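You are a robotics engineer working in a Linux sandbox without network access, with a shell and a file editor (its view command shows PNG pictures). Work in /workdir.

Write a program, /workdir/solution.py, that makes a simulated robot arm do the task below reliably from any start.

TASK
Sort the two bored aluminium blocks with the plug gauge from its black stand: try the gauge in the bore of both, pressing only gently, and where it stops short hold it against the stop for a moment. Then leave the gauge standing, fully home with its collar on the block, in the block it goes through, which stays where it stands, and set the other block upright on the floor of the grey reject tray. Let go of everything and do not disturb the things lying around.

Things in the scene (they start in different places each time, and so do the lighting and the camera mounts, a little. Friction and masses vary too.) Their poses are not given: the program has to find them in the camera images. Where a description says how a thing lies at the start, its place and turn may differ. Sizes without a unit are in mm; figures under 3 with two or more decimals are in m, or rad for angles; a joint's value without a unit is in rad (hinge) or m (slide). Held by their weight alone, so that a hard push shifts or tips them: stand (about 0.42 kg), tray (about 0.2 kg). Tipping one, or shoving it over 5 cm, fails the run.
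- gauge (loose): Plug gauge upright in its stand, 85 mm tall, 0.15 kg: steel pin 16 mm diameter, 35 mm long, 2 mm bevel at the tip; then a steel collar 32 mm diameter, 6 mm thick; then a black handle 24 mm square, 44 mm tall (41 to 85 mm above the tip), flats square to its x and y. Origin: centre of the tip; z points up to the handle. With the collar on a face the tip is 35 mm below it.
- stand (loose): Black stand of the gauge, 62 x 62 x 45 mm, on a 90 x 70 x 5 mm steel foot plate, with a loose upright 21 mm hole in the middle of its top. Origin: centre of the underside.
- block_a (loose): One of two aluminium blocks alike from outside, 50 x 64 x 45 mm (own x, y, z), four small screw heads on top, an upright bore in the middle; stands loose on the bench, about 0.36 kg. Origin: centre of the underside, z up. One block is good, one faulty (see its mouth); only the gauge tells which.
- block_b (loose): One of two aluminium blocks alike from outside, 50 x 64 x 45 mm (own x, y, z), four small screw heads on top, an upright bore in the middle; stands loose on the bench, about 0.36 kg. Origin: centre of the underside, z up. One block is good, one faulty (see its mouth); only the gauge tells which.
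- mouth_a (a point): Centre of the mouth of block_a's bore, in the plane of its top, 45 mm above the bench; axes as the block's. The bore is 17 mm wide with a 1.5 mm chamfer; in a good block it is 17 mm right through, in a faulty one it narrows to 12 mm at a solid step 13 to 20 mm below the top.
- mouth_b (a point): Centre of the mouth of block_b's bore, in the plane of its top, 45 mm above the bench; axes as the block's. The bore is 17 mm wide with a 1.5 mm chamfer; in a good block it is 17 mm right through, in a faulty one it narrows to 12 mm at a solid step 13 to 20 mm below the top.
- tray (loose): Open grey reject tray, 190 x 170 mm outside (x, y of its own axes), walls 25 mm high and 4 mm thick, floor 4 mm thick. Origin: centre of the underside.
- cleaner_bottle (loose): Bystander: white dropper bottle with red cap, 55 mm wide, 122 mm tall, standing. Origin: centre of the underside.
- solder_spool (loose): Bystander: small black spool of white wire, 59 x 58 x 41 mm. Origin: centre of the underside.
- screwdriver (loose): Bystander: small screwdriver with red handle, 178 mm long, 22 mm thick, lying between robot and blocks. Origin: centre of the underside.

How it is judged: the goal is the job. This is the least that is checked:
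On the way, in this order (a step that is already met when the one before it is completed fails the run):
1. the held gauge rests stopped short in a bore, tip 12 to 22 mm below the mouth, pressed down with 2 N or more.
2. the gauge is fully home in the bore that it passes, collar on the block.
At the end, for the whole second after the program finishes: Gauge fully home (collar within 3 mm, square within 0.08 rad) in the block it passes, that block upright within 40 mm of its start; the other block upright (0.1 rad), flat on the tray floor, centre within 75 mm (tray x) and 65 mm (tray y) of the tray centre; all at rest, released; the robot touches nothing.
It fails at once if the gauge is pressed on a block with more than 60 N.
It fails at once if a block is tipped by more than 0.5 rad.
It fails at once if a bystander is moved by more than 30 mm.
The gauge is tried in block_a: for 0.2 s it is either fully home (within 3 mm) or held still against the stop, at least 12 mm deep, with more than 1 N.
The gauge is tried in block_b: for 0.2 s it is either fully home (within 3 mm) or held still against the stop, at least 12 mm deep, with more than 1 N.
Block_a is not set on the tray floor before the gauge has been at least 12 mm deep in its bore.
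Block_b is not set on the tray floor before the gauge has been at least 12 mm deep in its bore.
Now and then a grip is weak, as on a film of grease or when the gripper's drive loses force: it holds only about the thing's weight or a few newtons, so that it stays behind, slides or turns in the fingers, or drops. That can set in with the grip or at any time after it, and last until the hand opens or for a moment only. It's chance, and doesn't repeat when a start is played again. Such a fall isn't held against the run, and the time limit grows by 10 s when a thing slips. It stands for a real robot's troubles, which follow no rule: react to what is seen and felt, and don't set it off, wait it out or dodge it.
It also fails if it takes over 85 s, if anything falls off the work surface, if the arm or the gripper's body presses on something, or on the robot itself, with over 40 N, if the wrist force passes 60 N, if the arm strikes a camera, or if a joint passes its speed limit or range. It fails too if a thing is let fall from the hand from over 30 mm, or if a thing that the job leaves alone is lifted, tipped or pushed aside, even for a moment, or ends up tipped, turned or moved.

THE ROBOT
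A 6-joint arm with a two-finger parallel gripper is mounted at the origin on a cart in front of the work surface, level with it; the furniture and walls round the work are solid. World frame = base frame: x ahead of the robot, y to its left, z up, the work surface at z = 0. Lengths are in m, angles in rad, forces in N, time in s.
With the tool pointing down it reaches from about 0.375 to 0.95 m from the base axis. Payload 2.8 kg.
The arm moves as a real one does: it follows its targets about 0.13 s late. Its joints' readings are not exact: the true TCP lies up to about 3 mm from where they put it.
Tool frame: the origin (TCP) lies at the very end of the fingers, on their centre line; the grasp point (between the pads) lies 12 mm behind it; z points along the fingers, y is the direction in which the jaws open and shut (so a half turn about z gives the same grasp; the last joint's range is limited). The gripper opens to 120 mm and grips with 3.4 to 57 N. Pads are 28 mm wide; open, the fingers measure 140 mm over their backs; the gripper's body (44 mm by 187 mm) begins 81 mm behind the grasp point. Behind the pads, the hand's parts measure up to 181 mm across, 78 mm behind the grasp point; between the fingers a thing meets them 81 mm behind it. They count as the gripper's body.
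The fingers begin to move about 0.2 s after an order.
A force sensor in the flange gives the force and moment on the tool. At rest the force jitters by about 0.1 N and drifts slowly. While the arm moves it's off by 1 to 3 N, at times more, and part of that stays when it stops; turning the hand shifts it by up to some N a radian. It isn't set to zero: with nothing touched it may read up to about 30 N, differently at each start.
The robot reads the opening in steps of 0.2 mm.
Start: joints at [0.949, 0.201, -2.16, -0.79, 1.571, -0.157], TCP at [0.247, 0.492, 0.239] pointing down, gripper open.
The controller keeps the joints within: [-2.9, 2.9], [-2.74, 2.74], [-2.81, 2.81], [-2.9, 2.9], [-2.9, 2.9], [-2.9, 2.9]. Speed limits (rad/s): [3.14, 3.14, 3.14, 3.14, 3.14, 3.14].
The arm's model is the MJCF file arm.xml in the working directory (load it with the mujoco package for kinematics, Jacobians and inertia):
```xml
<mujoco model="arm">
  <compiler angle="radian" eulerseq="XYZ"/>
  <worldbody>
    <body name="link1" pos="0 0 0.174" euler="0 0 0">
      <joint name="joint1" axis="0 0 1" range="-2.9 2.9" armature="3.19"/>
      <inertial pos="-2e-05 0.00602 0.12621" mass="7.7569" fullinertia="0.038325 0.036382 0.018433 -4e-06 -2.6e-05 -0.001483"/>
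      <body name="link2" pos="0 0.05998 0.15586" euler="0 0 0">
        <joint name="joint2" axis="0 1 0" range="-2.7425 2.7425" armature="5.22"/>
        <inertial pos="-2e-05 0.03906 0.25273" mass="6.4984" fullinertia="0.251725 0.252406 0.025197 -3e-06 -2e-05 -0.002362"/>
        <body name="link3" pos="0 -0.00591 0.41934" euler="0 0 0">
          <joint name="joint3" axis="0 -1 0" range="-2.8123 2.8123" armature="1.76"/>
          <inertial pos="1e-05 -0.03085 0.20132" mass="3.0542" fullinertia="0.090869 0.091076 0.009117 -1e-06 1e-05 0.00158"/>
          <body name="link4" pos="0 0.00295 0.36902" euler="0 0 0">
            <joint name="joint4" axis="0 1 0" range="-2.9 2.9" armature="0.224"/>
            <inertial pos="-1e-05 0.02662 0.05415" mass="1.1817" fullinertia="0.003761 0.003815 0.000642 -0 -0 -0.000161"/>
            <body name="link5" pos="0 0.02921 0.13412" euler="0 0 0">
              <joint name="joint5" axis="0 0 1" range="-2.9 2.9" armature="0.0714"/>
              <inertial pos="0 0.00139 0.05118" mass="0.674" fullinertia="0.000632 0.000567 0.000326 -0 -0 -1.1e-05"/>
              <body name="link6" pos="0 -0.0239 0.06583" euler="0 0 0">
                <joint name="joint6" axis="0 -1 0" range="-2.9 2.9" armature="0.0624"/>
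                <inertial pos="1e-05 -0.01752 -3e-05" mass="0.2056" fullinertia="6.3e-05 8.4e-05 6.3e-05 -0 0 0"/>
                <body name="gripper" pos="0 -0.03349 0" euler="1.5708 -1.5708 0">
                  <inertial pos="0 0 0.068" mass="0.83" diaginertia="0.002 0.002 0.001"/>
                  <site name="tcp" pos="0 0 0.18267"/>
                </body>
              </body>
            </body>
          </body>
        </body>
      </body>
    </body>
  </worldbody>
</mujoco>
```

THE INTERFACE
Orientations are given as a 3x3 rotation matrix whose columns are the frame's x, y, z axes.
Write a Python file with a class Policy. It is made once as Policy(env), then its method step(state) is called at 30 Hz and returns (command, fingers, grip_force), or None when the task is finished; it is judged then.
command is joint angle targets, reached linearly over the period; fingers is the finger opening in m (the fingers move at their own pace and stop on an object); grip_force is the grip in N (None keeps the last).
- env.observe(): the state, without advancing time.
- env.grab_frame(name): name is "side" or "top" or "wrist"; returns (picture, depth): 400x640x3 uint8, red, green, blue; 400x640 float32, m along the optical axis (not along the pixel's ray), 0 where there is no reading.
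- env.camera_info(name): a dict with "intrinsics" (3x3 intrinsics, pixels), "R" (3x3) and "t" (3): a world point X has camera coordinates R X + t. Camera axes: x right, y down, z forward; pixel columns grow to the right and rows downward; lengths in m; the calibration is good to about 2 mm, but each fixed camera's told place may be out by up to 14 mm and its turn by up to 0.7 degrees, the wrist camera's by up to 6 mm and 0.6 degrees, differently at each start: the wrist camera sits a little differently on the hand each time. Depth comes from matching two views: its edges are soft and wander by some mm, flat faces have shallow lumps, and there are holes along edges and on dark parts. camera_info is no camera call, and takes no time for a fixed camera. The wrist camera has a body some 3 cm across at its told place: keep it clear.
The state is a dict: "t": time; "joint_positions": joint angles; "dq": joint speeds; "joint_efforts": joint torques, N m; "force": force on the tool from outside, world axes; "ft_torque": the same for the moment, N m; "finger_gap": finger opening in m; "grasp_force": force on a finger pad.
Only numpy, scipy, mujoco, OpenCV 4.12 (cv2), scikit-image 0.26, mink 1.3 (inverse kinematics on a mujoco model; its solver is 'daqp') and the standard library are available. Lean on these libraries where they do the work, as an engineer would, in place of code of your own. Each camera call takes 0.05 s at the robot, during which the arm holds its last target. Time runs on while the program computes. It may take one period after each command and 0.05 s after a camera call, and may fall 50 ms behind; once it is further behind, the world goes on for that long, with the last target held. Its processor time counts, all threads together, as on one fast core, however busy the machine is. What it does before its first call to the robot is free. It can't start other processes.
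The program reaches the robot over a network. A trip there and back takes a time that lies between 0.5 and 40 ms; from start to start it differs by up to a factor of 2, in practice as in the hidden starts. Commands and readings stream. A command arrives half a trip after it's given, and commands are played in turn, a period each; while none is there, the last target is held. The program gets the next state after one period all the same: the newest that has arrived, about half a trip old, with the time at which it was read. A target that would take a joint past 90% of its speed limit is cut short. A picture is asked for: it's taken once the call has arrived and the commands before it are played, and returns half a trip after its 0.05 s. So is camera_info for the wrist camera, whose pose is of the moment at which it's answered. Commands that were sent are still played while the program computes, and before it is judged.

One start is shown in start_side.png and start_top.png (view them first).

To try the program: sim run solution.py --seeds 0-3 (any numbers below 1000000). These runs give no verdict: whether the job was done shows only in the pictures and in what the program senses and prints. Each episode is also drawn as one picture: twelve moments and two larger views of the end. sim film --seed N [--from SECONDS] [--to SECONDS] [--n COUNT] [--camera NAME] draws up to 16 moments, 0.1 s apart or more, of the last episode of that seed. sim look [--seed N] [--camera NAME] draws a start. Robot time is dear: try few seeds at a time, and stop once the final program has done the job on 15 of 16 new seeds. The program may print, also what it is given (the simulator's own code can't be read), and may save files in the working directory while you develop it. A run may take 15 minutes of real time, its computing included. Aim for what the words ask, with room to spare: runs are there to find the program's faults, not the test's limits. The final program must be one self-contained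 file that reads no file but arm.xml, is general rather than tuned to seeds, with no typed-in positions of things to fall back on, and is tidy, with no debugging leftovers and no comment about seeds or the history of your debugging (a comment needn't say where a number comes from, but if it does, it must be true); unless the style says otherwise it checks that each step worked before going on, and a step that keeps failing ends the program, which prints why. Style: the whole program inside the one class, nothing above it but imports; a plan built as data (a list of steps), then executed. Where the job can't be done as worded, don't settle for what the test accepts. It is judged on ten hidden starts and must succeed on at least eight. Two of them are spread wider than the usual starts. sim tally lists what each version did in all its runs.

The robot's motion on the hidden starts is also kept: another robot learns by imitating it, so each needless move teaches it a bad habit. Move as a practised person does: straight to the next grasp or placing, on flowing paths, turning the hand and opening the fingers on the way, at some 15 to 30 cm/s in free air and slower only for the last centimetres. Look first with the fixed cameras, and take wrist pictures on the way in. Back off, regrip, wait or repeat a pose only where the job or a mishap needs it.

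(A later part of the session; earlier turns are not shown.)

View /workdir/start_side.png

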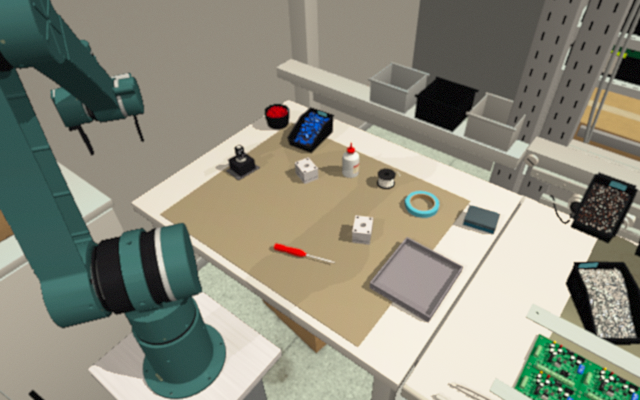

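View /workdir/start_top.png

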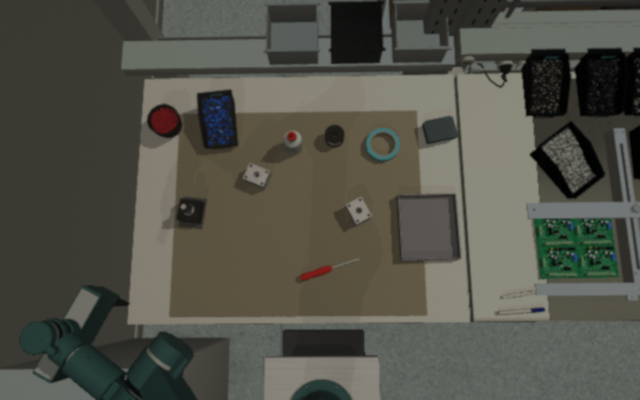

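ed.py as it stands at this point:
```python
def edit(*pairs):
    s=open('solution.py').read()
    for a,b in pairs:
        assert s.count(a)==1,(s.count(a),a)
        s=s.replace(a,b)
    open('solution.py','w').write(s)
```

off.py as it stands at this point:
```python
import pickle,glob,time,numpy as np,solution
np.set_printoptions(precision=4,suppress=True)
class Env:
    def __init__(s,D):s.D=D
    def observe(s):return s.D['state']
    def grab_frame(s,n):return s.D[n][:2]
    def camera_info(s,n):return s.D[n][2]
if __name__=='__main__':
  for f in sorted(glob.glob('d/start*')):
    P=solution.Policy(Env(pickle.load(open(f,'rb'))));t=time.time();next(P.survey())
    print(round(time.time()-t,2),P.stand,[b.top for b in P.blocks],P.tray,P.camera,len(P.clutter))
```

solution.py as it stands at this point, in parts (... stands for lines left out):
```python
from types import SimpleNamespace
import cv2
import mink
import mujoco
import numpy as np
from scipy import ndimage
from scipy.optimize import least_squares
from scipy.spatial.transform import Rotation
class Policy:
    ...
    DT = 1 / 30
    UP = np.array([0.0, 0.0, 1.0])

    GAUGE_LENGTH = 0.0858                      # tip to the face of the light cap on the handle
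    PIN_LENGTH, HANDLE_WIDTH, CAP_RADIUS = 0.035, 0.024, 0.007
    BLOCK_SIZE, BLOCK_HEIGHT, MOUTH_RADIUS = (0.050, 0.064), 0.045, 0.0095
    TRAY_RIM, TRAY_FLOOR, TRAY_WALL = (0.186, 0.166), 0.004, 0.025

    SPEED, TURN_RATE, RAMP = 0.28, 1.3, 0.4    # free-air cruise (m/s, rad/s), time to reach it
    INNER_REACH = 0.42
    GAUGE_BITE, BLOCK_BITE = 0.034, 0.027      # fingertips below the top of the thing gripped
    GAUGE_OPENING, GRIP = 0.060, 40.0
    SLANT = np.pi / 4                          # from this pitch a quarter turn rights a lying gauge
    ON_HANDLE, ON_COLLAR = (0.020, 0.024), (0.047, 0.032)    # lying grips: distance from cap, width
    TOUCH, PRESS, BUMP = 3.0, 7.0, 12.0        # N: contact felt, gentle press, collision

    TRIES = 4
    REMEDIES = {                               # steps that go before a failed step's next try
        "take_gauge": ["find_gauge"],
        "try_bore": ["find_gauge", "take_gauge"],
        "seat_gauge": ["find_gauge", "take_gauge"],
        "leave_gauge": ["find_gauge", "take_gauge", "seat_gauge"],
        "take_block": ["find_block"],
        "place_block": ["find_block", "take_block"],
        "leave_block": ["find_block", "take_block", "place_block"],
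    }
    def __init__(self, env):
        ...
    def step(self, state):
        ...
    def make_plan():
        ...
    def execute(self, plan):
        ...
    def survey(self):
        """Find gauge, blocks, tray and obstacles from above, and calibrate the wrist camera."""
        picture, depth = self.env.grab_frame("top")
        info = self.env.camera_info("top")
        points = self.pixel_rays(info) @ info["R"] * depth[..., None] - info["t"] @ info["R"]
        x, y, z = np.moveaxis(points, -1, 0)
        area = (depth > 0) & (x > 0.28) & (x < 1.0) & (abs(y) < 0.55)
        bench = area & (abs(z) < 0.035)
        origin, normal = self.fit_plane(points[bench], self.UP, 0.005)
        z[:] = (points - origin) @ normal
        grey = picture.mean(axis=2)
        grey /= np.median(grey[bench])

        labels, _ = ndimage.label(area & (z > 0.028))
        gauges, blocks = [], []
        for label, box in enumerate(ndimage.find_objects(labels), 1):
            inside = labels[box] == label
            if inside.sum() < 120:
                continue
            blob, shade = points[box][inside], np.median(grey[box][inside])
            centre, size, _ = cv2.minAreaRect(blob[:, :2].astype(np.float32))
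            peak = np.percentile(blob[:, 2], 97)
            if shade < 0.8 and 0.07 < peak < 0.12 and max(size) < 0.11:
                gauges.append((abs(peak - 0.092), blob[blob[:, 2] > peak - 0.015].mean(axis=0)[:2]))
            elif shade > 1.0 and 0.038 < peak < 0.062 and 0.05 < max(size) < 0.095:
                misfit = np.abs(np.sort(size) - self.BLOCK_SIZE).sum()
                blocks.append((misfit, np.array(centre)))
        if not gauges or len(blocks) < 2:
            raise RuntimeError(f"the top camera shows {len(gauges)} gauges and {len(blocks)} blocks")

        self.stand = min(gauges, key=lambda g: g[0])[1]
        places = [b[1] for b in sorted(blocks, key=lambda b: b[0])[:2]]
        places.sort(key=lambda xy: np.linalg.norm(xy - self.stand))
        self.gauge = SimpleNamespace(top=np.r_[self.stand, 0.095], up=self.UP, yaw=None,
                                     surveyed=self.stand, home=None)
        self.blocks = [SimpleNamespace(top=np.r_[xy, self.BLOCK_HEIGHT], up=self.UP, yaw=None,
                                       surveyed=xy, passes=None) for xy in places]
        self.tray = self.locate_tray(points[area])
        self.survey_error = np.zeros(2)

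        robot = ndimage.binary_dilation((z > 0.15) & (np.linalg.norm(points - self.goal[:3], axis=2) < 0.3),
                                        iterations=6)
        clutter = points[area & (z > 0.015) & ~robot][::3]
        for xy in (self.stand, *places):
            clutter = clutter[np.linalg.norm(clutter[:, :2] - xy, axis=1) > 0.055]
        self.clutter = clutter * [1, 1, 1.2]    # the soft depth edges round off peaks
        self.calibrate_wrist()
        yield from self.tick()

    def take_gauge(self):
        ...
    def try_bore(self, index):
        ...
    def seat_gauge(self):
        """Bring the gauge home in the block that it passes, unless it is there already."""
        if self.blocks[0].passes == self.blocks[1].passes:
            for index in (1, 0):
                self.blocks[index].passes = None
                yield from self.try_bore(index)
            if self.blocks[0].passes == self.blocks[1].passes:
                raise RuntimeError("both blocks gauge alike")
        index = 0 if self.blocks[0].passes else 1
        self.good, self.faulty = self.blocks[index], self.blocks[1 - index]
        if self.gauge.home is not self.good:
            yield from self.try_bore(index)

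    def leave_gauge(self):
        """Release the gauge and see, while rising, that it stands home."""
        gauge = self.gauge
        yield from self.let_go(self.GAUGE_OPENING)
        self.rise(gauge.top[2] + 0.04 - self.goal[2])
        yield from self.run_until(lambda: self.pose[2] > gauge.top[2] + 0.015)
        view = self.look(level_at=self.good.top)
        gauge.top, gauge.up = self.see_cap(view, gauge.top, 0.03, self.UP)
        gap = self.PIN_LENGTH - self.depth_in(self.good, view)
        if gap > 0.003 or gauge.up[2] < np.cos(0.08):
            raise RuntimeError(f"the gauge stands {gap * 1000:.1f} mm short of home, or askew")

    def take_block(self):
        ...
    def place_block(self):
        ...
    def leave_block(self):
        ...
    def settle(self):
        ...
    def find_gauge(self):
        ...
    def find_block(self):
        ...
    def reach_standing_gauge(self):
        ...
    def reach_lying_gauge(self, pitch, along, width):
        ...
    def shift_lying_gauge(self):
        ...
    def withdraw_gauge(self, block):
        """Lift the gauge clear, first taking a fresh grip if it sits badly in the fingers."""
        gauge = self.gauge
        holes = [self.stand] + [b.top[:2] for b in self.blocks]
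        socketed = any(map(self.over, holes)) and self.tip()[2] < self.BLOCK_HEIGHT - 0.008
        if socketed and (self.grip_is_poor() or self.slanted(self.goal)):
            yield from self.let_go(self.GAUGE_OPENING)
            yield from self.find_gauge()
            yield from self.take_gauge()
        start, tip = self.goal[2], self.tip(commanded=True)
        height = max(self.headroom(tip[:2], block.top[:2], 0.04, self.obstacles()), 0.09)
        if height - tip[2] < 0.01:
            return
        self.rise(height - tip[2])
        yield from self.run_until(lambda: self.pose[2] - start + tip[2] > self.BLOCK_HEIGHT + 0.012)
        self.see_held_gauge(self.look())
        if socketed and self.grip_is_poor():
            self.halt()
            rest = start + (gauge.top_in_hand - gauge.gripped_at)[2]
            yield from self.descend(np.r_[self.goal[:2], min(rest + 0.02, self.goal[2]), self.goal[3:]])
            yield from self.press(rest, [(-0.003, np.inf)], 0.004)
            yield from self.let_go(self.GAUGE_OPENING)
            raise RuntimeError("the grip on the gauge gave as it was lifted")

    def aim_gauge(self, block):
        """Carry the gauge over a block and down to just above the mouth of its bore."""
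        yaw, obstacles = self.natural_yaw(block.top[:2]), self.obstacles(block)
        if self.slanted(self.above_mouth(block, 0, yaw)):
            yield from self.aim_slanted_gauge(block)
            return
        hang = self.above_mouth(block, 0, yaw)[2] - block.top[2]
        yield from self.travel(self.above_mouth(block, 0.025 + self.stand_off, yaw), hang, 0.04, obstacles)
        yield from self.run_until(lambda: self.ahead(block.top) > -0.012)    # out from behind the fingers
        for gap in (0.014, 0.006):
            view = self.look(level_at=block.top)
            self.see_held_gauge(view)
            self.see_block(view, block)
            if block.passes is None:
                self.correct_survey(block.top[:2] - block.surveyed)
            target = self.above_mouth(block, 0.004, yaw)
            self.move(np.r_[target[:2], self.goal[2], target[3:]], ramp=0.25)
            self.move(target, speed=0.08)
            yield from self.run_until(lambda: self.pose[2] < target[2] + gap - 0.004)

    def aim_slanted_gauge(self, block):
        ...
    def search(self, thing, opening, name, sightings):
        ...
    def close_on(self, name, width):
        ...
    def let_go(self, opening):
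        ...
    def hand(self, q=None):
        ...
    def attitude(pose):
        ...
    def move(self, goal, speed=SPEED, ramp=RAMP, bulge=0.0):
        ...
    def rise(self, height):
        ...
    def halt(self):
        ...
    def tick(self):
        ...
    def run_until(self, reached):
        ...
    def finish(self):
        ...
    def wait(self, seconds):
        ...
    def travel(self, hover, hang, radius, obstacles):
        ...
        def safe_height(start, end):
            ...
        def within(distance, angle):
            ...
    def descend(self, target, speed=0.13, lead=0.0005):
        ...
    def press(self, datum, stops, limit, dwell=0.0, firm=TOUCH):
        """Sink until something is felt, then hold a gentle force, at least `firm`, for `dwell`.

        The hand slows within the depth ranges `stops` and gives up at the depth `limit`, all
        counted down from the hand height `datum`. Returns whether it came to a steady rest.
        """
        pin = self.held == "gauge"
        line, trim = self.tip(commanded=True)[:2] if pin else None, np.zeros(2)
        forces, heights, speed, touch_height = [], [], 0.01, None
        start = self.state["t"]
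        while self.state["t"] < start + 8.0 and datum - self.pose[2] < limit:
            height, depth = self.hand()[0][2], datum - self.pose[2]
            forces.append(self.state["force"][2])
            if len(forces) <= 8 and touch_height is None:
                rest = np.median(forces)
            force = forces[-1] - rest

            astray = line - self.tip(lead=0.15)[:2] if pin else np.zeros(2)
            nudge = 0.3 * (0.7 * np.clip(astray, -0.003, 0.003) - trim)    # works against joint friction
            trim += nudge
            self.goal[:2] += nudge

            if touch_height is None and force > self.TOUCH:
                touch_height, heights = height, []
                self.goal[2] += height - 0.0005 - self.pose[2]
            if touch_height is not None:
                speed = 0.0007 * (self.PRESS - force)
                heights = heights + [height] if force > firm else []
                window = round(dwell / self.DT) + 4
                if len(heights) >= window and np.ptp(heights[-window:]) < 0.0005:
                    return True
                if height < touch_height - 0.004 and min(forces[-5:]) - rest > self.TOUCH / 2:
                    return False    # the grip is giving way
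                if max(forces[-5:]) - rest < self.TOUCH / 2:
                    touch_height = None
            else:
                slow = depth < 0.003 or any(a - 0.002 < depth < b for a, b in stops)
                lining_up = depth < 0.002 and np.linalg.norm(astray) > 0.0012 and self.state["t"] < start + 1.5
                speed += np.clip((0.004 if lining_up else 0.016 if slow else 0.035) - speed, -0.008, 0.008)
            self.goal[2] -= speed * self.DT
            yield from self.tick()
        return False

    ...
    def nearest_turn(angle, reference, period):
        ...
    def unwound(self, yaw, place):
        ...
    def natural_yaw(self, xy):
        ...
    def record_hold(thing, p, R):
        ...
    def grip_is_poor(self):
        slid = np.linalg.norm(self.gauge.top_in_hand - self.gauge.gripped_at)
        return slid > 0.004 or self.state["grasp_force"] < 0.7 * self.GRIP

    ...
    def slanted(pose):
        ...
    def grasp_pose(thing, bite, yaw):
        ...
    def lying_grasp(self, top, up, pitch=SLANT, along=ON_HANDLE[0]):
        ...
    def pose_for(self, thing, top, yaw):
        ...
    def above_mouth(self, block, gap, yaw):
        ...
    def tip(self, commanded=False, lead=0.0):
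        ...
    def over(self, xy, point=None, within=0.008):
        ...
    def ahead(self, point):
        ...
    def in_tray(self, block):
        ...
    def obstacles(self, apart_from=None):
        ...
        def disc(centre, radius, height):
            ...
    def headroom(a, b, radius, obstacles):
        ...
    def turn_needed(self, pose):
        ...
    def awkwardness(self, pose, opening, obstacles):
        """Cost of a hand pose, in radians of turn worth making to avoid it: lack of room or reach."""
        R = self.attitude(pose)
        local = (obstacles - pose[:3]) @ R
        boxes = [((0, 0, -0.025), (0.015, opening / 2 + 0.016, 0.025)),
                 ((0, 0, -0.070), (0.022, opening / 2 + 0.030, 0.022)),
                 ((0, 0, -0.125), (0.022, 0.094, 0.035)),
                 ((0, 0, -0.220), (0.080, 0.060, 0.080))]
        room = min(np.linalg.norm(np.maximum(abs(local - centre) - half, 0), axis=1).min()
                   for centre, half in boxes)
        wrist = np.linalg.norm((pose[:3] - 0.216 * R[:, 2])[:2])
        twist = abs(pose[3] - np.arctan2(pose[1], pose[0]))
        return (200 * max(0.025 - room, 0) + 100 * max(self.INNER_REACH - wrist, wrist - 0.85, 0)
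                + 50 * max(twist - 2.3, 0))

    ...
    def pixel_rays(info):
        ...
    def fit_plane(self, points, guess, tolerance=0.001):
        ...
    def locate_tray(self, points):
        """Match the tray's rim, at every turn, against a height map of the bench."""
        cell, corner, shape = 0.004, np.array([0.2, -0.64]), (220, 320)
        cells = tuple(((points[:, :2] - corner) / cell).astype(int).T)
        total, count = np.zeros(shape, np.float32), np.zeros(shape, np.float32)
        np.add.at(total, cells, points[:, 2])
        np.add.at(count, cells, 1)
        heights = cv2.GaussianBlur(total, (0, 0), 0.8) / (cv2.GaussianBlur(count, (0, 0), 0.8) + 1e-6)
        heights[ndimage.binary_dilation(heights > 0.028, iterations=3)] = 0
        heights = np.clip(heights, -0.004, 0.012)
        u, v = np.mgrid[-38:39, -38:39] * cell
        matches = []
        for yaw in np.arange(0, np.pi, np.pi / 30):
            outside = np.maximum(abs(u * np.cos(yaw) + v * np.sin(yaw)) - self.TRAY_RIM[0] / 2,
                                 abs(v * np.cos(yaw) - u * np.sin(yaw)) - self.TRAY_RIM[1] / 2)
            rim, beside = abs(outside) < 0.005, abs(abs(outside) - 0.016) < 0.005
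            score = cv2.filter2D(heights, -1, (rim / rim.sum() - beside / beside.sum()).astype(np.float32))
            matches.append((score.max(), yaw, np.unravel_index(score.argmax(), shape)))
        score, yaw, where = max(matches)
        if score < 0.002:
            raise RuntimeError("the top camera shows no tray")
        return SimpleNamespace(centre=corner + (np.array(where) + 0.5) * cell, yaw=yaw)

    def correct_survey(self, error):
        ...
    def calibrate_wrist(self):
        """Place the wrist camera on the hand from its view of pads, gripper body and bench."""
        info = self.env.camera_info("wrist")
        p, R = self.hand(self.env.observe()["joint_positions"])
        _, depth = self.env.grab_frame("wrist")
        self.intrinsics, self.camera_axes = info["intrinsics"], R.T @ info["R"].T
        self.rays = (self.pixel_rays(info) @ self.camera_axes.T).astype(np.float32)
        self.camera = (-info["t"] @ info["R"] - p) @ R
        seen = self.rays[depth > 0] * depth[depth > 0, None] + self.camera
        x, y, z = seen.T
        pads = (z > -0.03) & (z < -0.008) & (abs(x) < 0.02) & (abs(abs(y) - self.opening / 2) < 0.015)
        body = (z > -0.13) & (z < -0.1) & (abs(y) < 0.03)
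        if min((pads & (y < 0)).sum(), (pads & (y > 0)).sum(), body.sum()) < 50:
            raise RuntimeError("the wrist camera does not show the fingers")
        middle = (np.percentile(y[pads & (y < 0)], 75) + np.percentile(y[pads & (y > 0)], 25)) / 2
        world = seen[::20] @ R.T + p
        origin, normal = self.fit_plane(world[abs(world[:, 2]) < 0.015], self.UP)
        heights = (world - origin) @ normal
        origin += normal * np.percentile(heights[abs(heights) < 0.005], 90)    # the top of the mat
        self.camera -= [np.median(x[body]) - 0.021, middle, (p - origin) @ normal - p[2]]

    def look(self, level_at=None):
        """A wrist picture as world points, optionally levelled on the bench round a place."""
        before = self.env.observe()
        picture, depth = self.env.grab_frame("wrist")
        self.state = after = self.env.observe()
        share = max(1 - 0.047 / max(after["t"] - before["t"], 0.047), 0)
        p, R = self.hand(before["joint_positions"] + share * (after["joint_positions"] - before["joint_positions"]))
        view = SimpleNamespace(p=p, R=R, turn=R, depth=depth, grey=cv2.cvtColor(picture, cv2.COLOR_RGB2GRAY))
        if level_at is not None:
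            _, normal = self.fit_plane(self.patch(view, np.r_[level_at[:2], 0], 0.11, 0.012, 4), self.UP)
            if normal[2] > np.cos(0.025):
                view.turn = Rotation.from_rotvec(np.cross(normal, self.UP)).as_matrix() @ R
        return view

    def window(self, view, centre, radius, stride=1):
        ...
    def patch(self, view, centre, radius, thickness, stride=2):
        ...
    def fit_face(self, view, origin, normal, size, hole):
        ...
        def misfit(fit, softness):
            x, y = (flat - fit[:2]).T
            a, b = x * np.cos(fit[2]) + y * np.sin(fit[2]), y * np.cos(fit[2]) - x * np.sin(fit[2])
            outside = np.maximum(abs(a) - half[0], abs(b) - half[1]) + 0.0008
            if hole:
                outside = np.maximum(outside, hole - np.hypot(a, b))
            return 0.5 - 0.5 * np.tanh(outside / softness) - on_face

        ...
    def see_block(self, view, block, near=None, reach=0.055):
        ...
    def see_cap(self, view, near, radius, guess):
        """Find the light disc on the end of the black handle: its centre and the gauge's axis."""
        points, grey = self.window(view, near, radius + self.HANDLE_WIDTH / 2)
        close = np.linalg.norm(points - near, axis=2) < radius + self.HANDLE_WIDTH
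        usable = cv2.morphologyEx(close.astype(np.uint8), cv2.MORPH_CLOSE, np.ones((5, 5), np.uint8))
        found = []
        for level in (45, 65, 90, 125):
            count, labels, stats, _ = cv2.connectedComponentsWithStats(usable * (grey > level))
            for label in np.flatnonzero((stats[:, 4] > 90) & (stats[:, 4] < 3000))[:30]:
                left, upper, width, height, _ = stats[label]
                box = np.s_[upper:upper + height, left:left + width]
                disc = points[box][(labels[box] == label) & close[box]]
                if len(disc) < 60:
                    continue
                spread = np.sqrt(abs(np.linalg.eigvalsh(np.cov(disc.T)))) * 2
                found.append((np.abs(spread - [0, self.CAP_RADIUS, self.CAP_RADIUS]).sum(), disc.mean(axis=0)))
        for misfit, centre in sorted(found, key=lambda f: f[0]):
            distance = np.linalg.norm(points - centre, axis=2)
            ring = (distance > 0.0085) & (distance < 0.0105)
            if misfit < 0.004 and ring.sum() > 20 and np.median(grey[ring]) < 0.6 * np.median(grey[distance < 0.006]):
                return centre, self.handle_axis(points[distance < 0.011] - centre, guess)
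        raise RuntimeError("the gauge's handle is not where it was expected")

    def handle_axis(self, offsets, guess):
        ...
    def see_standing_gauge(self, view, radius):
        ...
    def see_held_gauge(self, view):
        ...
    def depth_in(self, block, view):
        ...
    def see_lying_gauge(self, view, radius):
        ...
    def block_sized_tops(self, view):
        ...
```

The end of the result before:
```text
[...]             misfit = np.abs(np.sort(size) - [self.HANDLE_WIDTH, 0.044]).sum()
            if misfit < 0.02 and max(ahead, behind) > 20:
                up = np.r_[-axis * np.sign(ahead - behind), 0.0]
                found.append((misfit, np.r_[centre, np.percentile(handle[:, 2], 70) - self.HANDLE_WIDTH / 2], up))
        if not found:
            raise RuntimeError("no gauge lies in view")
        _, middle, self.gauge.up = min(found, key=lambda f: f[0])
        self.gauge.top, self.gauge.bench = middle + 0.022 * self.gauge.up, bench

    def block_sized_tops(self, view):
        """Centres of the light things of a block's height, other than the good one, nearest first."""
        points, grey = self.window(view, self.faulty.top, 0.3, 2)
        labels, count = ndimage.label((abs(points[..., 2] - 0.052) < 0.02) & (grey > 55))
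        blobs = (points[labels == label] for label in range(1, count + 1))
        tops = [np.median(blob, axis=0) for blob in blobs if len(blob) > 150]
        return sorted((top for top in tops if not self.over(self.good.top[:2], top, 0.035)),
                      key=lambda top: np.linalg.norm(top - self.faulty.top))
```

```bash
cd /workdir; python - <<'E'
from ed import edit
s=open('solution.py').read()
def between(a,b):
    i=s.index(a);return s[i:s.index(b,i)]
edit(
("""            elif shade > 1.0 and 0.038 < peak < 0.062 and 0.05 < max(size) < 0.095:
                misfit = np.abs(np.sort(size) - self.BLOCK_SIZE).sum()
""","""            elif shade > 0.7 and 0.038 < peak < 0.062 and 0.05 < max(size) < 0.095:
                misfit = np.abs(np.sort(size) - self.BLOCK_SIZE).sum() + 0.05 * max(1.2 - shade, 0)
"""),
(between("        if self.blocks[0].passes == self.blocks[1].passes:\n            for","    def leave_gauge"),
"""        if {block.passes for block in self.blocks} != {True, False}:
            for index in (1, 0):
                self.blocks[index].passes = None
                yield from self.try_bore(index)
            if self.blocks[0].passes == self.blocks[1].passes:
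                raise RuntimeError("both blocks gauge alike")
        index = 0 if self.blocks[0].passes else 1
        self.good, self.faulty = self.blocks[index], self.blocks[1 - index]
        if self.gauge.home is not self.good:
            yield from self.try_bore(index)

"""),
(between("        yield from self.run_until(lambda: self.pose[2] - start + tip[2]","    def aim_gauge"),
"""        yield from self.run_until(lambda: self.pose[2] - start + tip[2] > self.BLOCK_HEIGHT + 0.012
                                  or socketed and self.grip_is_poor())
        self.see_held_gauge(self.look())
        if socketed and self.grip_is_poor():
            self.halt()
            rest = start + (gauge.top_in_hand - gauge.gripped_at)[2]
            yield from self.descend(np.r_[self.goal[:2], min(rest + 0.02, self.goal[2]), self.goal[3:]])
            yield from self.press(rest, [(-0.003, np.inf)], 0.004)
            if self.tip()[2] < self.BLOCK_HEIGHT - 0.008:    # back in its hole, it can be let go
                yield from self.let_go(self.GAUGE_OPENING)
            raise RuntimeError("the grip on the gauge gave as it was lifted")

"""),
("height - 0.0005 - self.pose[2]","height - 0.001 - self.pose[2]"),
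("0.016 if slow else 0.035","0.018 if slow else 0.04"),
("(45, 65, 90, 125)","(32, 45, 65, 90, 125)"),
("""    INNER_REACH = 0.42
""","""    INNER_REACH, HAND_LENGTH = 0.42, 0.216     # least radius for the wrist; wrist to fingertips
    BODY_FACE = 0.021                          # tool x of the gripper body's face below the camera
    PICTURE_AGE = 0.047                        # of a picture, against the state read just after it
"""),
("pose[:3] - 0.216 * R","pose[:3] - self.HAND_LENGTH * R"),
("np.median(x[body]) - 0.021","np.median(x[body]) - self.BODY_FACE"),
("""        share = max(1 - 0.047 / max(after["t"] - before["t"], 0.047), 0)
        p, R = self.hand(before["joint_positions"] + share * (after["joint_positions"] - before["joint_positions"]))
""","""        share = self.PICTURE_AGE / max(after["t"] - before["t"], self.PICTURE_AGE)
        p, R = self.hand(share * before["joint_positions"] + (1 - share) * after["joint_positions"])
"""),
("abs(b) - half[1]) + 0.0008","abs(b) - half[1]) + 0.0008    # soft edges shrink a face"),
("""        boxes = [((0, 0, -0.025), (0.015, opening / 2 + 0.016, 0.025)),
                 ((0, 0, -0.070), (0.022, opening / 2 + 0.030, 0.022)),
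                 ((0, 0, -0.125), (0.022, 0.094, 0.035)),
                 ((0, 0, -0.220), (0.080, 0.060, 0.080))]
""","""        boxes = [((0, 0, -0.025), (0.015, opening / 2 + 0.016, 0.025)),    # fingertips
                 ((0, 0, -0.070), (0.022, opening / 2 + 0.030, 0.022)),    # finger roots
                 ((0, 0, -0.125), (0.022, 0.094, 0.035)),                  # gripper body
                 ((0, 0, -0.220), (0.080, 0.060, 0.080))]                  # camera and wrist
"""),
)
E
sed -n 308,600p solution.py; awk 'length>120' solution.py
python - <<'E'
from off import *
src=open('solution.py').read().replace("        score, yaw, where = max(matches)\n","        score, yaw, where = max(matches)\n        print('tray',score,max([m[0] for m in matches if np.hypot(*np.subtract(m[2],where))>12],default=0))\n").replace("        if not gauges or","        print([round(g[0],3) for g in gauges],[round(b[0],3) for b in blocks],end=' ')\n        if not gauges or")
ns={};exec(src,ns)
for f in sorted(glob.glob('d/start*')):next(ns['Policy'](Env(pickle.load(open(f,'rb')))).survey())
E
```

```text

    def reach_standing_gauge(self):
        gauge = self.gauge
        if not self.over(gauge.top[:2], self.goal, 0.012) or self.slanted(self.goal):
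            yaw = self.natural_yaw(gauge.top[:2])
            yield from self.travel(self.grasp_pose(gauge, -0.03 - self.stand_off, yaw), 0.0, 0.05, self.obstacles())
            self.see_standing_gauge(self.look(), 0.05)
            grasp = self.grasp_pose(gauge, self.GAUGE_BITE, self.nearest_turn(gauge.yaw, yaw, np.pi / 2))
            self.move(np.r_[grasp[:2], self.goal[2], grasp[3:]])
            self.move(grasp, speed=0.13)
            yield from self.run_until(lambda: self.pose[2] < gauge.top[2] + 0.005)
            self.see_standing_gauge(self.look(), 0.025)
        if self.over(self.stand, gauge.top, 0.04):
            self.stand = gauge.top[:2].copy()
            if all(block.yaw is None for block in self.blocks):
                self.correct_survey(self.stand - gauge.surveyed)
        yaw = self.nearest_turn(gauge.yaw, self.goal[3], np.pi / 2)
        yield from self.descend(self.grasp_pose(gauge, self.GAUGE_BITE, yaw))

    def reach_lying_gauge(self, pitch, along, width):
        gauge, self.opening = self.gauge, width + 0.016
        expected = gauge.up
        hover = self.lying_grasp(gauge.top, gauge.up, pitch, along)
        hover[:3] += [0, 0, 0.025] - 0.05 * self.attitude(hover)[:, 2]
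        yield from self.travel(hover, 0.012, 0.04, self.obstacles(gauge))
        yield from self.finish()
        self.see_lying_gauge(self.look(), 0.06)
        if gauge.up @ expected < 0.8:
            raise RuntimeError("the gauge does not lie as it seemed to")
        grasp = self.lying_grasp(gauge.top, gauge.up, pitch, along)
        grasp[3] = self.nearest_turn(grasp[3], hover[3], np.pi)
        yield from self.descend(grasp, speed=0.06)

    def shift_lying_gauge(self):
        """Lay a gauge that is hemmed in, or points the wrong way, where the slanted hand can get it."""
        gauge, obstacles = self.gauge, self.obstacles(self.gauge)
        along, width = min((self.ON_HANDLE, self.ON_COLLAR), key=lambda grip: self.awkwardness(
            self.lying_grasp(gauge.top, gauge.up, 0.0, grip[0]), grip[1] + 0.016, obstacles))
        yield from self.reach_lying_gauge(0.0, along, width)
        yield from self.close_on("gauge", width)
        grasp, angles = self.goal.copy(), np.arange(-6, 6) * np.pi / 6
        spots = [grasp[:2] + r * np.array([np.cos(a), np.sin(a)]) for r in (0, 0.05, 0.1, 0.15) for a in angles]
        spot = max((xy for xy in spots if self.INNER_REACH < xy[0] and np.linalg.norm(xy) < 0.8), key=lambda xy: min(
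            np.linalg.norm(obstacles[:, :2] - xy, axis=1).min(), 0.08) - 0.1 * np.linalg.norm(xy - grasp[:2]))
        options = []
        for turn in angles:
            up = Rotation.from_euler("z", turn).apply(gauge.up)
            top, pose = np.r_[spot, gauge.top[2]] + along * up, np.r_[spot, grasp[2], grasp[3] + turn, 0, 0]
            poses = (pose, self.lying_grasp(top, up))
            cost = sum(self.awkwardness(p, 0.05, obstacles) + self.turn_needed(p) for p in poses)
            options.append((cost, turn, top, up, pose))
        _, _, top, up, pose = min(options)
        self.rise(0.06)
        yield from self.travel(pose + [0, 0, 0.03, 0, 0, 0], 0.015, 0.07, obstacles)
        yield from self.descend(pose + [0, 0, 0.001, 0, 0, 0], speed=0.06)
        gauge.top, gauge.up = top, up
        yield from self.let_go(width + 0.016)

    def withdraw_gauge(self, block):
        """Lift the gauge clear, first taking a fresh grip if it sits badly in the fingers."""
        gauge = self.gauge
        holes = [self.stand] + [b.top[:2] for b in self.blocks]
        socketed = any(map(self.over, holes)) and self.tip()[2] < self.BLOCK_HEIGHT - 0.008
        if socketed and (self.grip_is_poor() or self.slanted(self.goal)):
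            yield from self.let_go(self.GAUGE_OPENING)
            yield from self.find_gauge()
            yield from self.take_gauge()
        start, tip = self.goal[2], self.tip(commanded=True)
        height = max(self.headroom(tip[:2], block.top[:2], 0.04, self.obstacles()), 0.09)
        if height - tip[2] < 0.01:
            return
        self.rise(height - tip[2])
        yield from self.run_until(lambda: self.pose[2] - start + tip[2] > self.BLOCK_HEIGHT + 0.012
                                  or socketed and self.grip_is_poor())
        self.see_held_gauge(self.look())
        if socketed and self.grip_is_poor():
            self.halt()
            rest = start + (gauge.top_in_hand - gauge.gripped_at)[2]
            yield from self.descend(np.r_[self.goal[:2], min(rest + 0.02, self.goal[2]), self.goal[3:]])
            yield from self.press(rest, [(-0.003, np.inf)], 0.004)
            if self.tip()[2] < self.BLOCK_HEIGHT - 0.008:    # back in its hole, it can be let go
                yield from self.let_go(self.GAUGE_OPENING)
            raise RuntimeError("the grip on the gauge gave as it was lifted")

    def aim_gauge(self, block):
        """Carry the gauge over a block and down to just above the mouth of its bore."""
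        yaw, obstacles = self.natural_yaw(block.top[:2]), self.obstacles(block)
        if self.slanted(self.above_mouth(block, 0, yaw)):
            yield from self.aim_slanted_gauge(block)
            return
        hang = self.above_mouth(block, 0, yaw)[2] - block.top[2]
        yield from self.travel(self.above_mouth(block, 0.025 + self.stand_off, yaw), hang, 0.04, obstacles)
        yield from self.run_until(lambda: self.ahead(block.top) > -0.012)    # out from behind the fingers
        for gap in (0.014, 0.006):
            view = self.look(level_at=block.top)
            self.see_held_gauge(view)
            self.see_block(view, block)
            if block.passes is None:
                self.correct_survey(block.top[:2] - block.surveyed)
            target = self.above_mouth(block, 0.004, yaw)
            self.move(np.r_[target[:2], self.goal[2], target[3:]], ramp=0.25)
            self.move(target, speed=0.08)
            yield from self.run_until(lambda: self.pose[2] < target[2] + gap - 0.004)

    def aim_slanted_gauge(self, block):
        """A slanted hand hides what is under the gauge, so sight the block from beside it."""
        obstacles = self.obstacles(block)
        homes = [self.above_mouth(block, -self.PIN_LENGTH, self.unwound(yaw, block.top))
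                 for yaw in self.goal[3] + np.arange(12) * np.pi / 6]
        yaw = min(homes, key=lambda pose: self.awkwardness(pose, self.GAUGE_OPENING, obstacles)
                  + self.turn_needed(pose))[3]
        beside = self.above_mouth(block, 0.035, yaw)
        hang = beside[2] - block.top[2] - 0.035
        ahead, across = np.array([[np.cos(yaw), np.sin(yaw)], [-np.sin(yaw), np.cos(yaw)]])
        beside[:2] += 0.07 * across * np.copysign(1, across @ beside[:2]) - 0.04 * ahead
        yield from self.travel(beside, hang, 0.04, obstacles)
        yield from self.finish()
        yield from self.wait(0.2)
        view = self.look(level_at=block.top)
        self.see_held_gauge(view)
        self.see_block(view, block)
        yield from self.travel(self.above_mouth(block, 0.015, yaw), hang, 0.04, obstacles)
        yield from self.descend(self.above_mouth(block, 0.005, yaw))

    def search(self, thing, opening, name, sightings):
        """Look for a lost thing from here, then from ever higher up, until a sighting succeeds."""
        self.opening = opening
        yield from self.wait(0.4)
        for height in (None, 0.18, 0.30):
            if height:
                pose = np.r_[thing.top[:2], height, self.natural_yaw(thing.top[:2]), 0, 0]
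                pose[:2] -= 0.03 * self.attitude(pose)[:2, 0]
                yield from self.travel(pose, 0.02, 0.06, self.obstacles())
                yield from self.finish()
            view = self.look()
            for see, *args in sightings(view):
                try:
                    return see(view, *args)
                except RuntimeError:
                    continue
        raise RuntimeError(f"the {name} is not to be seen in a pose that it can be picked up from")

    def close_on(self, name, width):
        self.opening, start = 0.0, self.state["t"]
        firm = 0
        while firm < 3 and self.state["t"] < start + 1.2:
            yield from self.tick()
            firm = firm + 1 if self.state["grasp_force"] > 0.7 * self.GRIP else 0
        gap = self.state["finger_gap"]
        if firm < 3 or abs(gap - width) > 0.004:
            raise RuntimeError(f"poor grip on the {name}: {gap * 1000:.1f} mm, {self.state['grasp_force']:.0f} N")
        self.held, self.held_width = name, gap

    def let_go(self, opening):
        self.held, self.opening, start = None, opening, self.state["t"]
        self.goal[2] += 0.0005
        while self.state["finger_gap"] < self.held_width + 0.012 and self.state["t"] < start + 1.0:
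            yield from self.tick()

    # ------------------------------------------------------------------ motion

    def hand(self, q=None):
        self.data.qpos[:] = self.state["joint_positions"] if q is None else q
        mujoco.mj_kinematics(self.model, self.data)
        site = self.data.site("tcp")
        return site.xpos.copy(), site.xmat.reshape(3, 3).copy()

    @staticmethod
    def attitude(pose):
        return Rotation.from_euler("ZYX", [pose[3], pose[4], pose[5] + np.pi]).as_matrix()

    def move(self, goal, speed=SPEED, ramp=RAMP, bulge=0.0):
        """Start a smooth stroke to a new goal; strokes that overlap add up to a rounded path."""
        change = goal - self.goal
        cruise = max(np.linalg.norm(change[:3]) / speed, np.linalg.norm(change[3:]) / self.TURN_RATE, 0.08)
        self.strokes.append(SimpleNamespace(age=0.0, cruise=cruise, ramp=ramp, change=change, bulge=bulge))
        self.goal = np.array(goal, float)

    def rise(self, height):
        self.move(self.goal + [0, 0, height, 0, 0, 0])

    def halt(self):
        self.goal, self.strokes = self.pose.copy(), []

    def tick(self):
        """Advance the strokes by one period and yield the command."""
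        if self.held and self.state["finger_gap"] < self.held_width - 0.008:
            name, self.held = self.held, None
            thing = self.gauge if name == "gauge" else self.faulty
            thing.top = np.r_[self.hand()[0][:2], thing.top[2]]
            raise RuntimeError(f"the {name} slipped from the fingers")
        self.pose = self.goal.copy()
        for stroke in self.strokes:
            stroke.age += self.DT
            u = np.maximum([stroke.age, stroke.age - stroke.cruise], 0) / stroke.ramp
            run = stroke.ramp * np.where(u < 1, u ** 3 - u ** 4 / 2, u - 0.5)
            done = (run[0] - run[1]) / stroke.cruise
            self.pose += stroke.change * (done - 1) + stroke.bulge * 4 * done * (1 - done)
        self.strokes = [s for s in self.strokes if s.age < s.cruise + s.ramp]
        rotation = mink.SO3.from_matrix(self.attitude(self.pose))
        self.tcp_task.set_target(mink.SE3.from_rotation_and_translation(rotation, self.pose[:3]))
        for _ in range(2):
            change = mink.solve_ik(self.arm, [self.tcp_task], 1.0, "daqp", damping=1e-6, limits=self.limits)
            self.arm.integrate_inplace(change, 1.0)
        yield self.arm.q, self.opening, self.GRIP

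    def run_until(self, reached):
        while self.strokes and not reached():
            yield from self.tick()

    def finish(self):
        yield from self.run_until(lambda: False)

    def wait(self, seconds):
        for _ in range(round(seconds / self.DT)):
            yield from self.tick()

    def travel(self, hover, hang, radius, obstacles):
        """Fly to a hover pose, high enough for a load that hangs below the fingertips.

        Returns a little before arriving, so that the next stroke blends in.
        """
        a, b = self.goal[:2], hover[:2]

        def safe_height(start, end):
            return max(self.headroom(start, end, radius, obstacles) + hang,
                       self.headroom(start, end, 0.11, obstacles) - 0.09)

        def within(distance, angle):
            left = self.goal - self.pose
            return np.linalg.norm(left[:2]) < distance and np.linalg.norm(left[3:]) < angle

        height = safe_height(a, b)
        take_off = safe_height(a, a + (b - a) * min(0.06 / (np.linalg.norm(b - a) + 1e-9), 1)) - 0.022
        if self.goal[2] < height:
            self.move(np.r_[a, height, self.goal[3:]])
        yield from self.run_until(lambda: self.pose[2] > take_off)
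        middle = (a + b) / 2
        bulge = middle * max(self.INNER_REACH / np.linalg.norm(middle) - 1, 0)
        self.move(np.r_[b, max(hover[2] + 0.02, height), hover[3:]], bulge=np.r_[bulge, 0, 0, 0, 0])
        yield from self.run_until(lambda: within(0.06, 0.4))
        self.move(np.r_[b, max(hover[2], safe_height(self.pose[:2], b)), hover[3:]], speed=0.2)
        yield from self.run_until(lambda: within(0.012, 0.1))

    def descend(self, target, speed=0.13, lead=0.0005):
        """Go down onto a target, lining up first and backing off from anything met."""
        self.move(np.r_[target[:2], self.goal[2], target[3:]], ramp=0.25)
        self.move(target, speed)
        rest = self.state["force"].copy()
        while self.strokes and np.linalg.norm(self.goal[:3] - self.pose[:3]) > lead:
            yield from self.tick()
            if np.linalg.norm(self.state["force"] - rest) > self.BUMP:
                self.halt()
                self.goal[2] = self.hand()[0][2]
                self.rise(0.04)
                yield from self.finish()
                raise RuntimeError("the hand met something on its way down")

    def press(self, datum, stops, limit, dwell=0.0, firm=TOUCH):
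        """Sink until something is felt, then hold a gentle force, at least `firm`, for `dwell`.

        The hand slows within the depth ranges `stops` and gives up at the depth `limit`, all
        counted down from the hand height `datum`. Returns whether it came to a steady rest.
        """
        pin = self.held == "gauge"
        line, trim = self.tip(commanded=True)[:2] if pin else None, np.zeros(2)
        forces, heights, speed, touch_height = [], [], 0.01, None
        start = self.state["t"]
        while self.state["t"] < start + 8.0 and datum - self.pose[2] < limit:
            height, depth = self.hand()[0][2], datum - self.pose[2]
            forces.append(self.state["force"][2])
            if len(forces) <= 8 and touch_height is None:
                rest = np.median(forces)
            force = forces[-1] - rest

            astray = line - self.tip(lead=0.15)[:2] if pin else np.zeros(2)
            nudge = 0.3 * (0.7 * np.clip(astray, -0.003, 0.003) - trim)    # works against joint friction
            trim += nudge
            self.goal[:2] += nudge

            if touch_height is None and force > self.TOUCH:
                touch_height, heights = height, []
                self.goal[2] += height - 0.001 - self.pose[2]
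            if touch_height is not None:
                speed = 0.0007 * (self.PRESS - force)
                heights = heights + [height] if force > firm else []
                window = round(dwell / self.DT) + 4
                if len(heights) >= window and np.ptp(heights[-window:]) < 0.0005:
                    return True
                if height < touch_height - 0.004 and min(forces[-5:]) - rest > self.TOUCH / 2:
                    return False    # the grip is giving way
                if max(forces[-5:]) - rest < self.TOUCH / 2:
                    touch_height = None
[np.float64(0.0)] [np.float64(0.007), np.float64(0.006)] tray 0.0068461853 0.0020624185
[np.float64(0.015), np.float64(0.001)] [np.float64(0.014), np.float64(0.004)] tray 0.0070080063 0.002066746
[np.float64(0.002)] [np.float64(0.015), np.float64(0.003)] tray 0.007131768 0.0023336466
[np.float64(0.001)] [np.float64(0.01), np.float64(0.006)] tray 0.0072644716 0.0020815528
[np.float64(0.002)] [np.float64(0.008), np.float64(0.011)] tray 0.007285276 0.002875594
[np.float64(0.013)] [np.float64(0.006), np.float64(0.011)] tray 0.0072636115 0.0021935254
[np.float64(0.0)] [np.float64(0.006), np.float64(0.005)] tray 0.006410468 0.00225148
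[np.float64(0.002)] [np.float64(0.016), np.float64(0.005)] tray 0.007261212 0.0024900858
```

```bash
cd /workdir; python - <<'E'
from ed import edit
edit(
("""            if shade < 0.8 and 0.07 < peak < 0.12 and max(size) < 0.11:
                gauges.append((abs(peak - 0.092), blob""","""            if shade < 0.7 and 0.07 < peak < 0.12 and max(size) < 0.11:
                misfit = abs(peak - 0.092) + 0.1 * shade
                gauges.append((misfit, blob"""),
("if score < 0.002:","if score < 0.0035:"),
('self.state["grasp_force"] > 0.7 * self.GRIP','self.state["grasp_force"] > self.FIRM_GRIP'),
('self.state["grasp_force"] < 0.7 * self.GRIP','self.state["grasp_force"] < self.FIRM_GRIP'),
("GAUGE_OPENING, GRIP = 0.060, 40.0","GAUGE_OPENING, GRIP, FIRM_GRIP = 0.060, 40.0, 33.0"),
("""        spot = max((xy for xy in spots if self.INNER_REACH < xy[0] and np.linalg.norm(xy) < 0.8), key=lambda xy: min(
            np.linalg.norm(obstacles[:, :2] - xy, axis=1).min(), 0.08) - 0.1 * np.linalg.norm(xy - grasp[:2]))
""","""
        def merit(xy):
            room = np.linalg.norm(obstacles[:, :2] - xy, axis=1).min()
            in_reach = self.INNER_REACH < xy[0] and np.linalg.norm(xy) < 0.8
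            return in_reach + min(room, 0.08) - 0.1 * np.linalg.norm(xy - grasp[:2])

        spot = max(spots, key=merit)
"""),
)
E
sim run solution.py --seeds 100-103; sim run solution.py --seeds 104-107
```

```text
seed 100: ran (21.86 s, 0.1 s of it while the program computed)
  peaks (forces smoothed over 0.04 s; joint_speed as a share of its limit): {'wrist_N': 6.51, 'joint_speed': 0.35}
  printed:
    7.5 s: the gauge goes 15.8 mm into block 0
    12.9 s: the gauge goes 34.6 mm into block 1
    20.6 s: the gauge is home in the good block, the other is in the tray.
seed 101: ran (22.36 s, 0.12 s of it while the program computed)
  peaks (forces smoothed over 0.04 s; joint_speed as a share of its limit): {'wrist_N': 8.0, 'joint_speed': 0.42}
  printed:
    9.3 s: the gauge goes 16.3 mm into block 0
    13.4 s: the gauge goes 34.9 mm into block 1
    21.1 s: the gauge is home in the good block, the other is in the tray.
seed 102: ran (26.78 s, 0.09 s of it while the program computed)
  peaks (forces smoothed over 0.04 s; joint_speed as a share of its limit): {'wrist_N': 10.32, 'joint_speed': 0.39}
  printed:
    9.1 s: the gauge goes 34.6 mm into block 0
    13.1 s: the gauge goes 15.9 mm into block 1
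    18.6 s: the gauge goes 34.7 mm into block 0
    25.5 s: the gauge is home in the good block, the other is in the tray.
seed 103: ran (24.15 s, 0.1 s of it while the program computed)
  peaks (forces smoothed over 0.04 s; joint_speed as a share of its limit): {'wrist_N': 12.95, 'joint_speed': 0.36}
  printed:
    1.7 s, take_gauge: the gauge's handle is not where it was expected
    9.0 s: the gauge goes 34.8 mm into block 0
    12.5 s: the gauge goes 15.7 mm into block 1
    16.0 s: the gauge goes 34.7 mm into block 0
    22.9 s: the gauge is home in the good block, the other is in the tray.
seed 100 drawn, picture: /workdir/pics/film_33_100.png
seed 101 drawn, picture: /workdir/pics/film_33_101.png
seed 102 drawn, picture: /workdir/pics/film_33_102.png
seed 103 drawn, picture: /workdir/pics/film_33_103.png
4 run
seed 104: ran (21.32 s, 0.1 s of it while the program computed)
  peaks (forces smoothed over 0.04 s; joint_speed as a share of its limit): {'wrist_N': 7.63, 'joint_speed': 0.33}
  printed:
    7.5 s: the gauge goes 16.2 mm into block 0
    12.3 s: the gauge goes 34.9 mm into block 1
    20.0 s: the gauge is home in the good block, the other is in the tray.
seed 105: ran (26.39 s, 0.1 s of it while the program computed)
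  peaks (forces smoothed over 0.04 s; joint_speed as a share of its limit): {'wrist_N': 7.77, 'joint_speed': 0.39}
  printed:
    10.3 s: the gauge goes 34.8 mm into block 0
    14.3 s: the gauge goes 15.9 mm into block 1
    18.4 s: the gauge goes 34.8 mm into block 0
    25.1 s: the gauge is home in the good block, the other is in the tray.
seed 106: ran (23.09 s, 0.08 s of it while the program computed)
  peaks (forces smoothed over 0.04 s; joint_speed as a share of its limit): {'wrist_N': 6.71, 'joint_speed': 0.47}
  printed:
    9.7 s: the gauge goes 16.2 mm into block 0
    14.1 s: the gauge goes 35.0 mm into block 1
    21.8 s: the gauge is home in the good block, the other is in the tray.
seed 107: ran (19.98 s, 0.1 s of it while the program computed)
  peaks (forces smoothed over 0.04 s; joint_speed as a share of its limit): {'wrist_N': 7.83, 'joint_speed': 0.36}
  printed:
    6.7 s: the gauge goes 16.0 mm into block 0
    11.7 s: the gauge goes 34.8 mm into block 1
    18.7 s: the gauge is home in the good block, the other is in the tray.
seed 104 drawn, picture: /workdir/pics/film_37_104.png
seed 105 drawn, picture: /workdir/pics/film_37_105.png
seed 106 drawn, picture: /workdir/pics/film_37_106.png
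seed 107 drawn, picture: /workdir/pics/film_37_107.png
4 run
```

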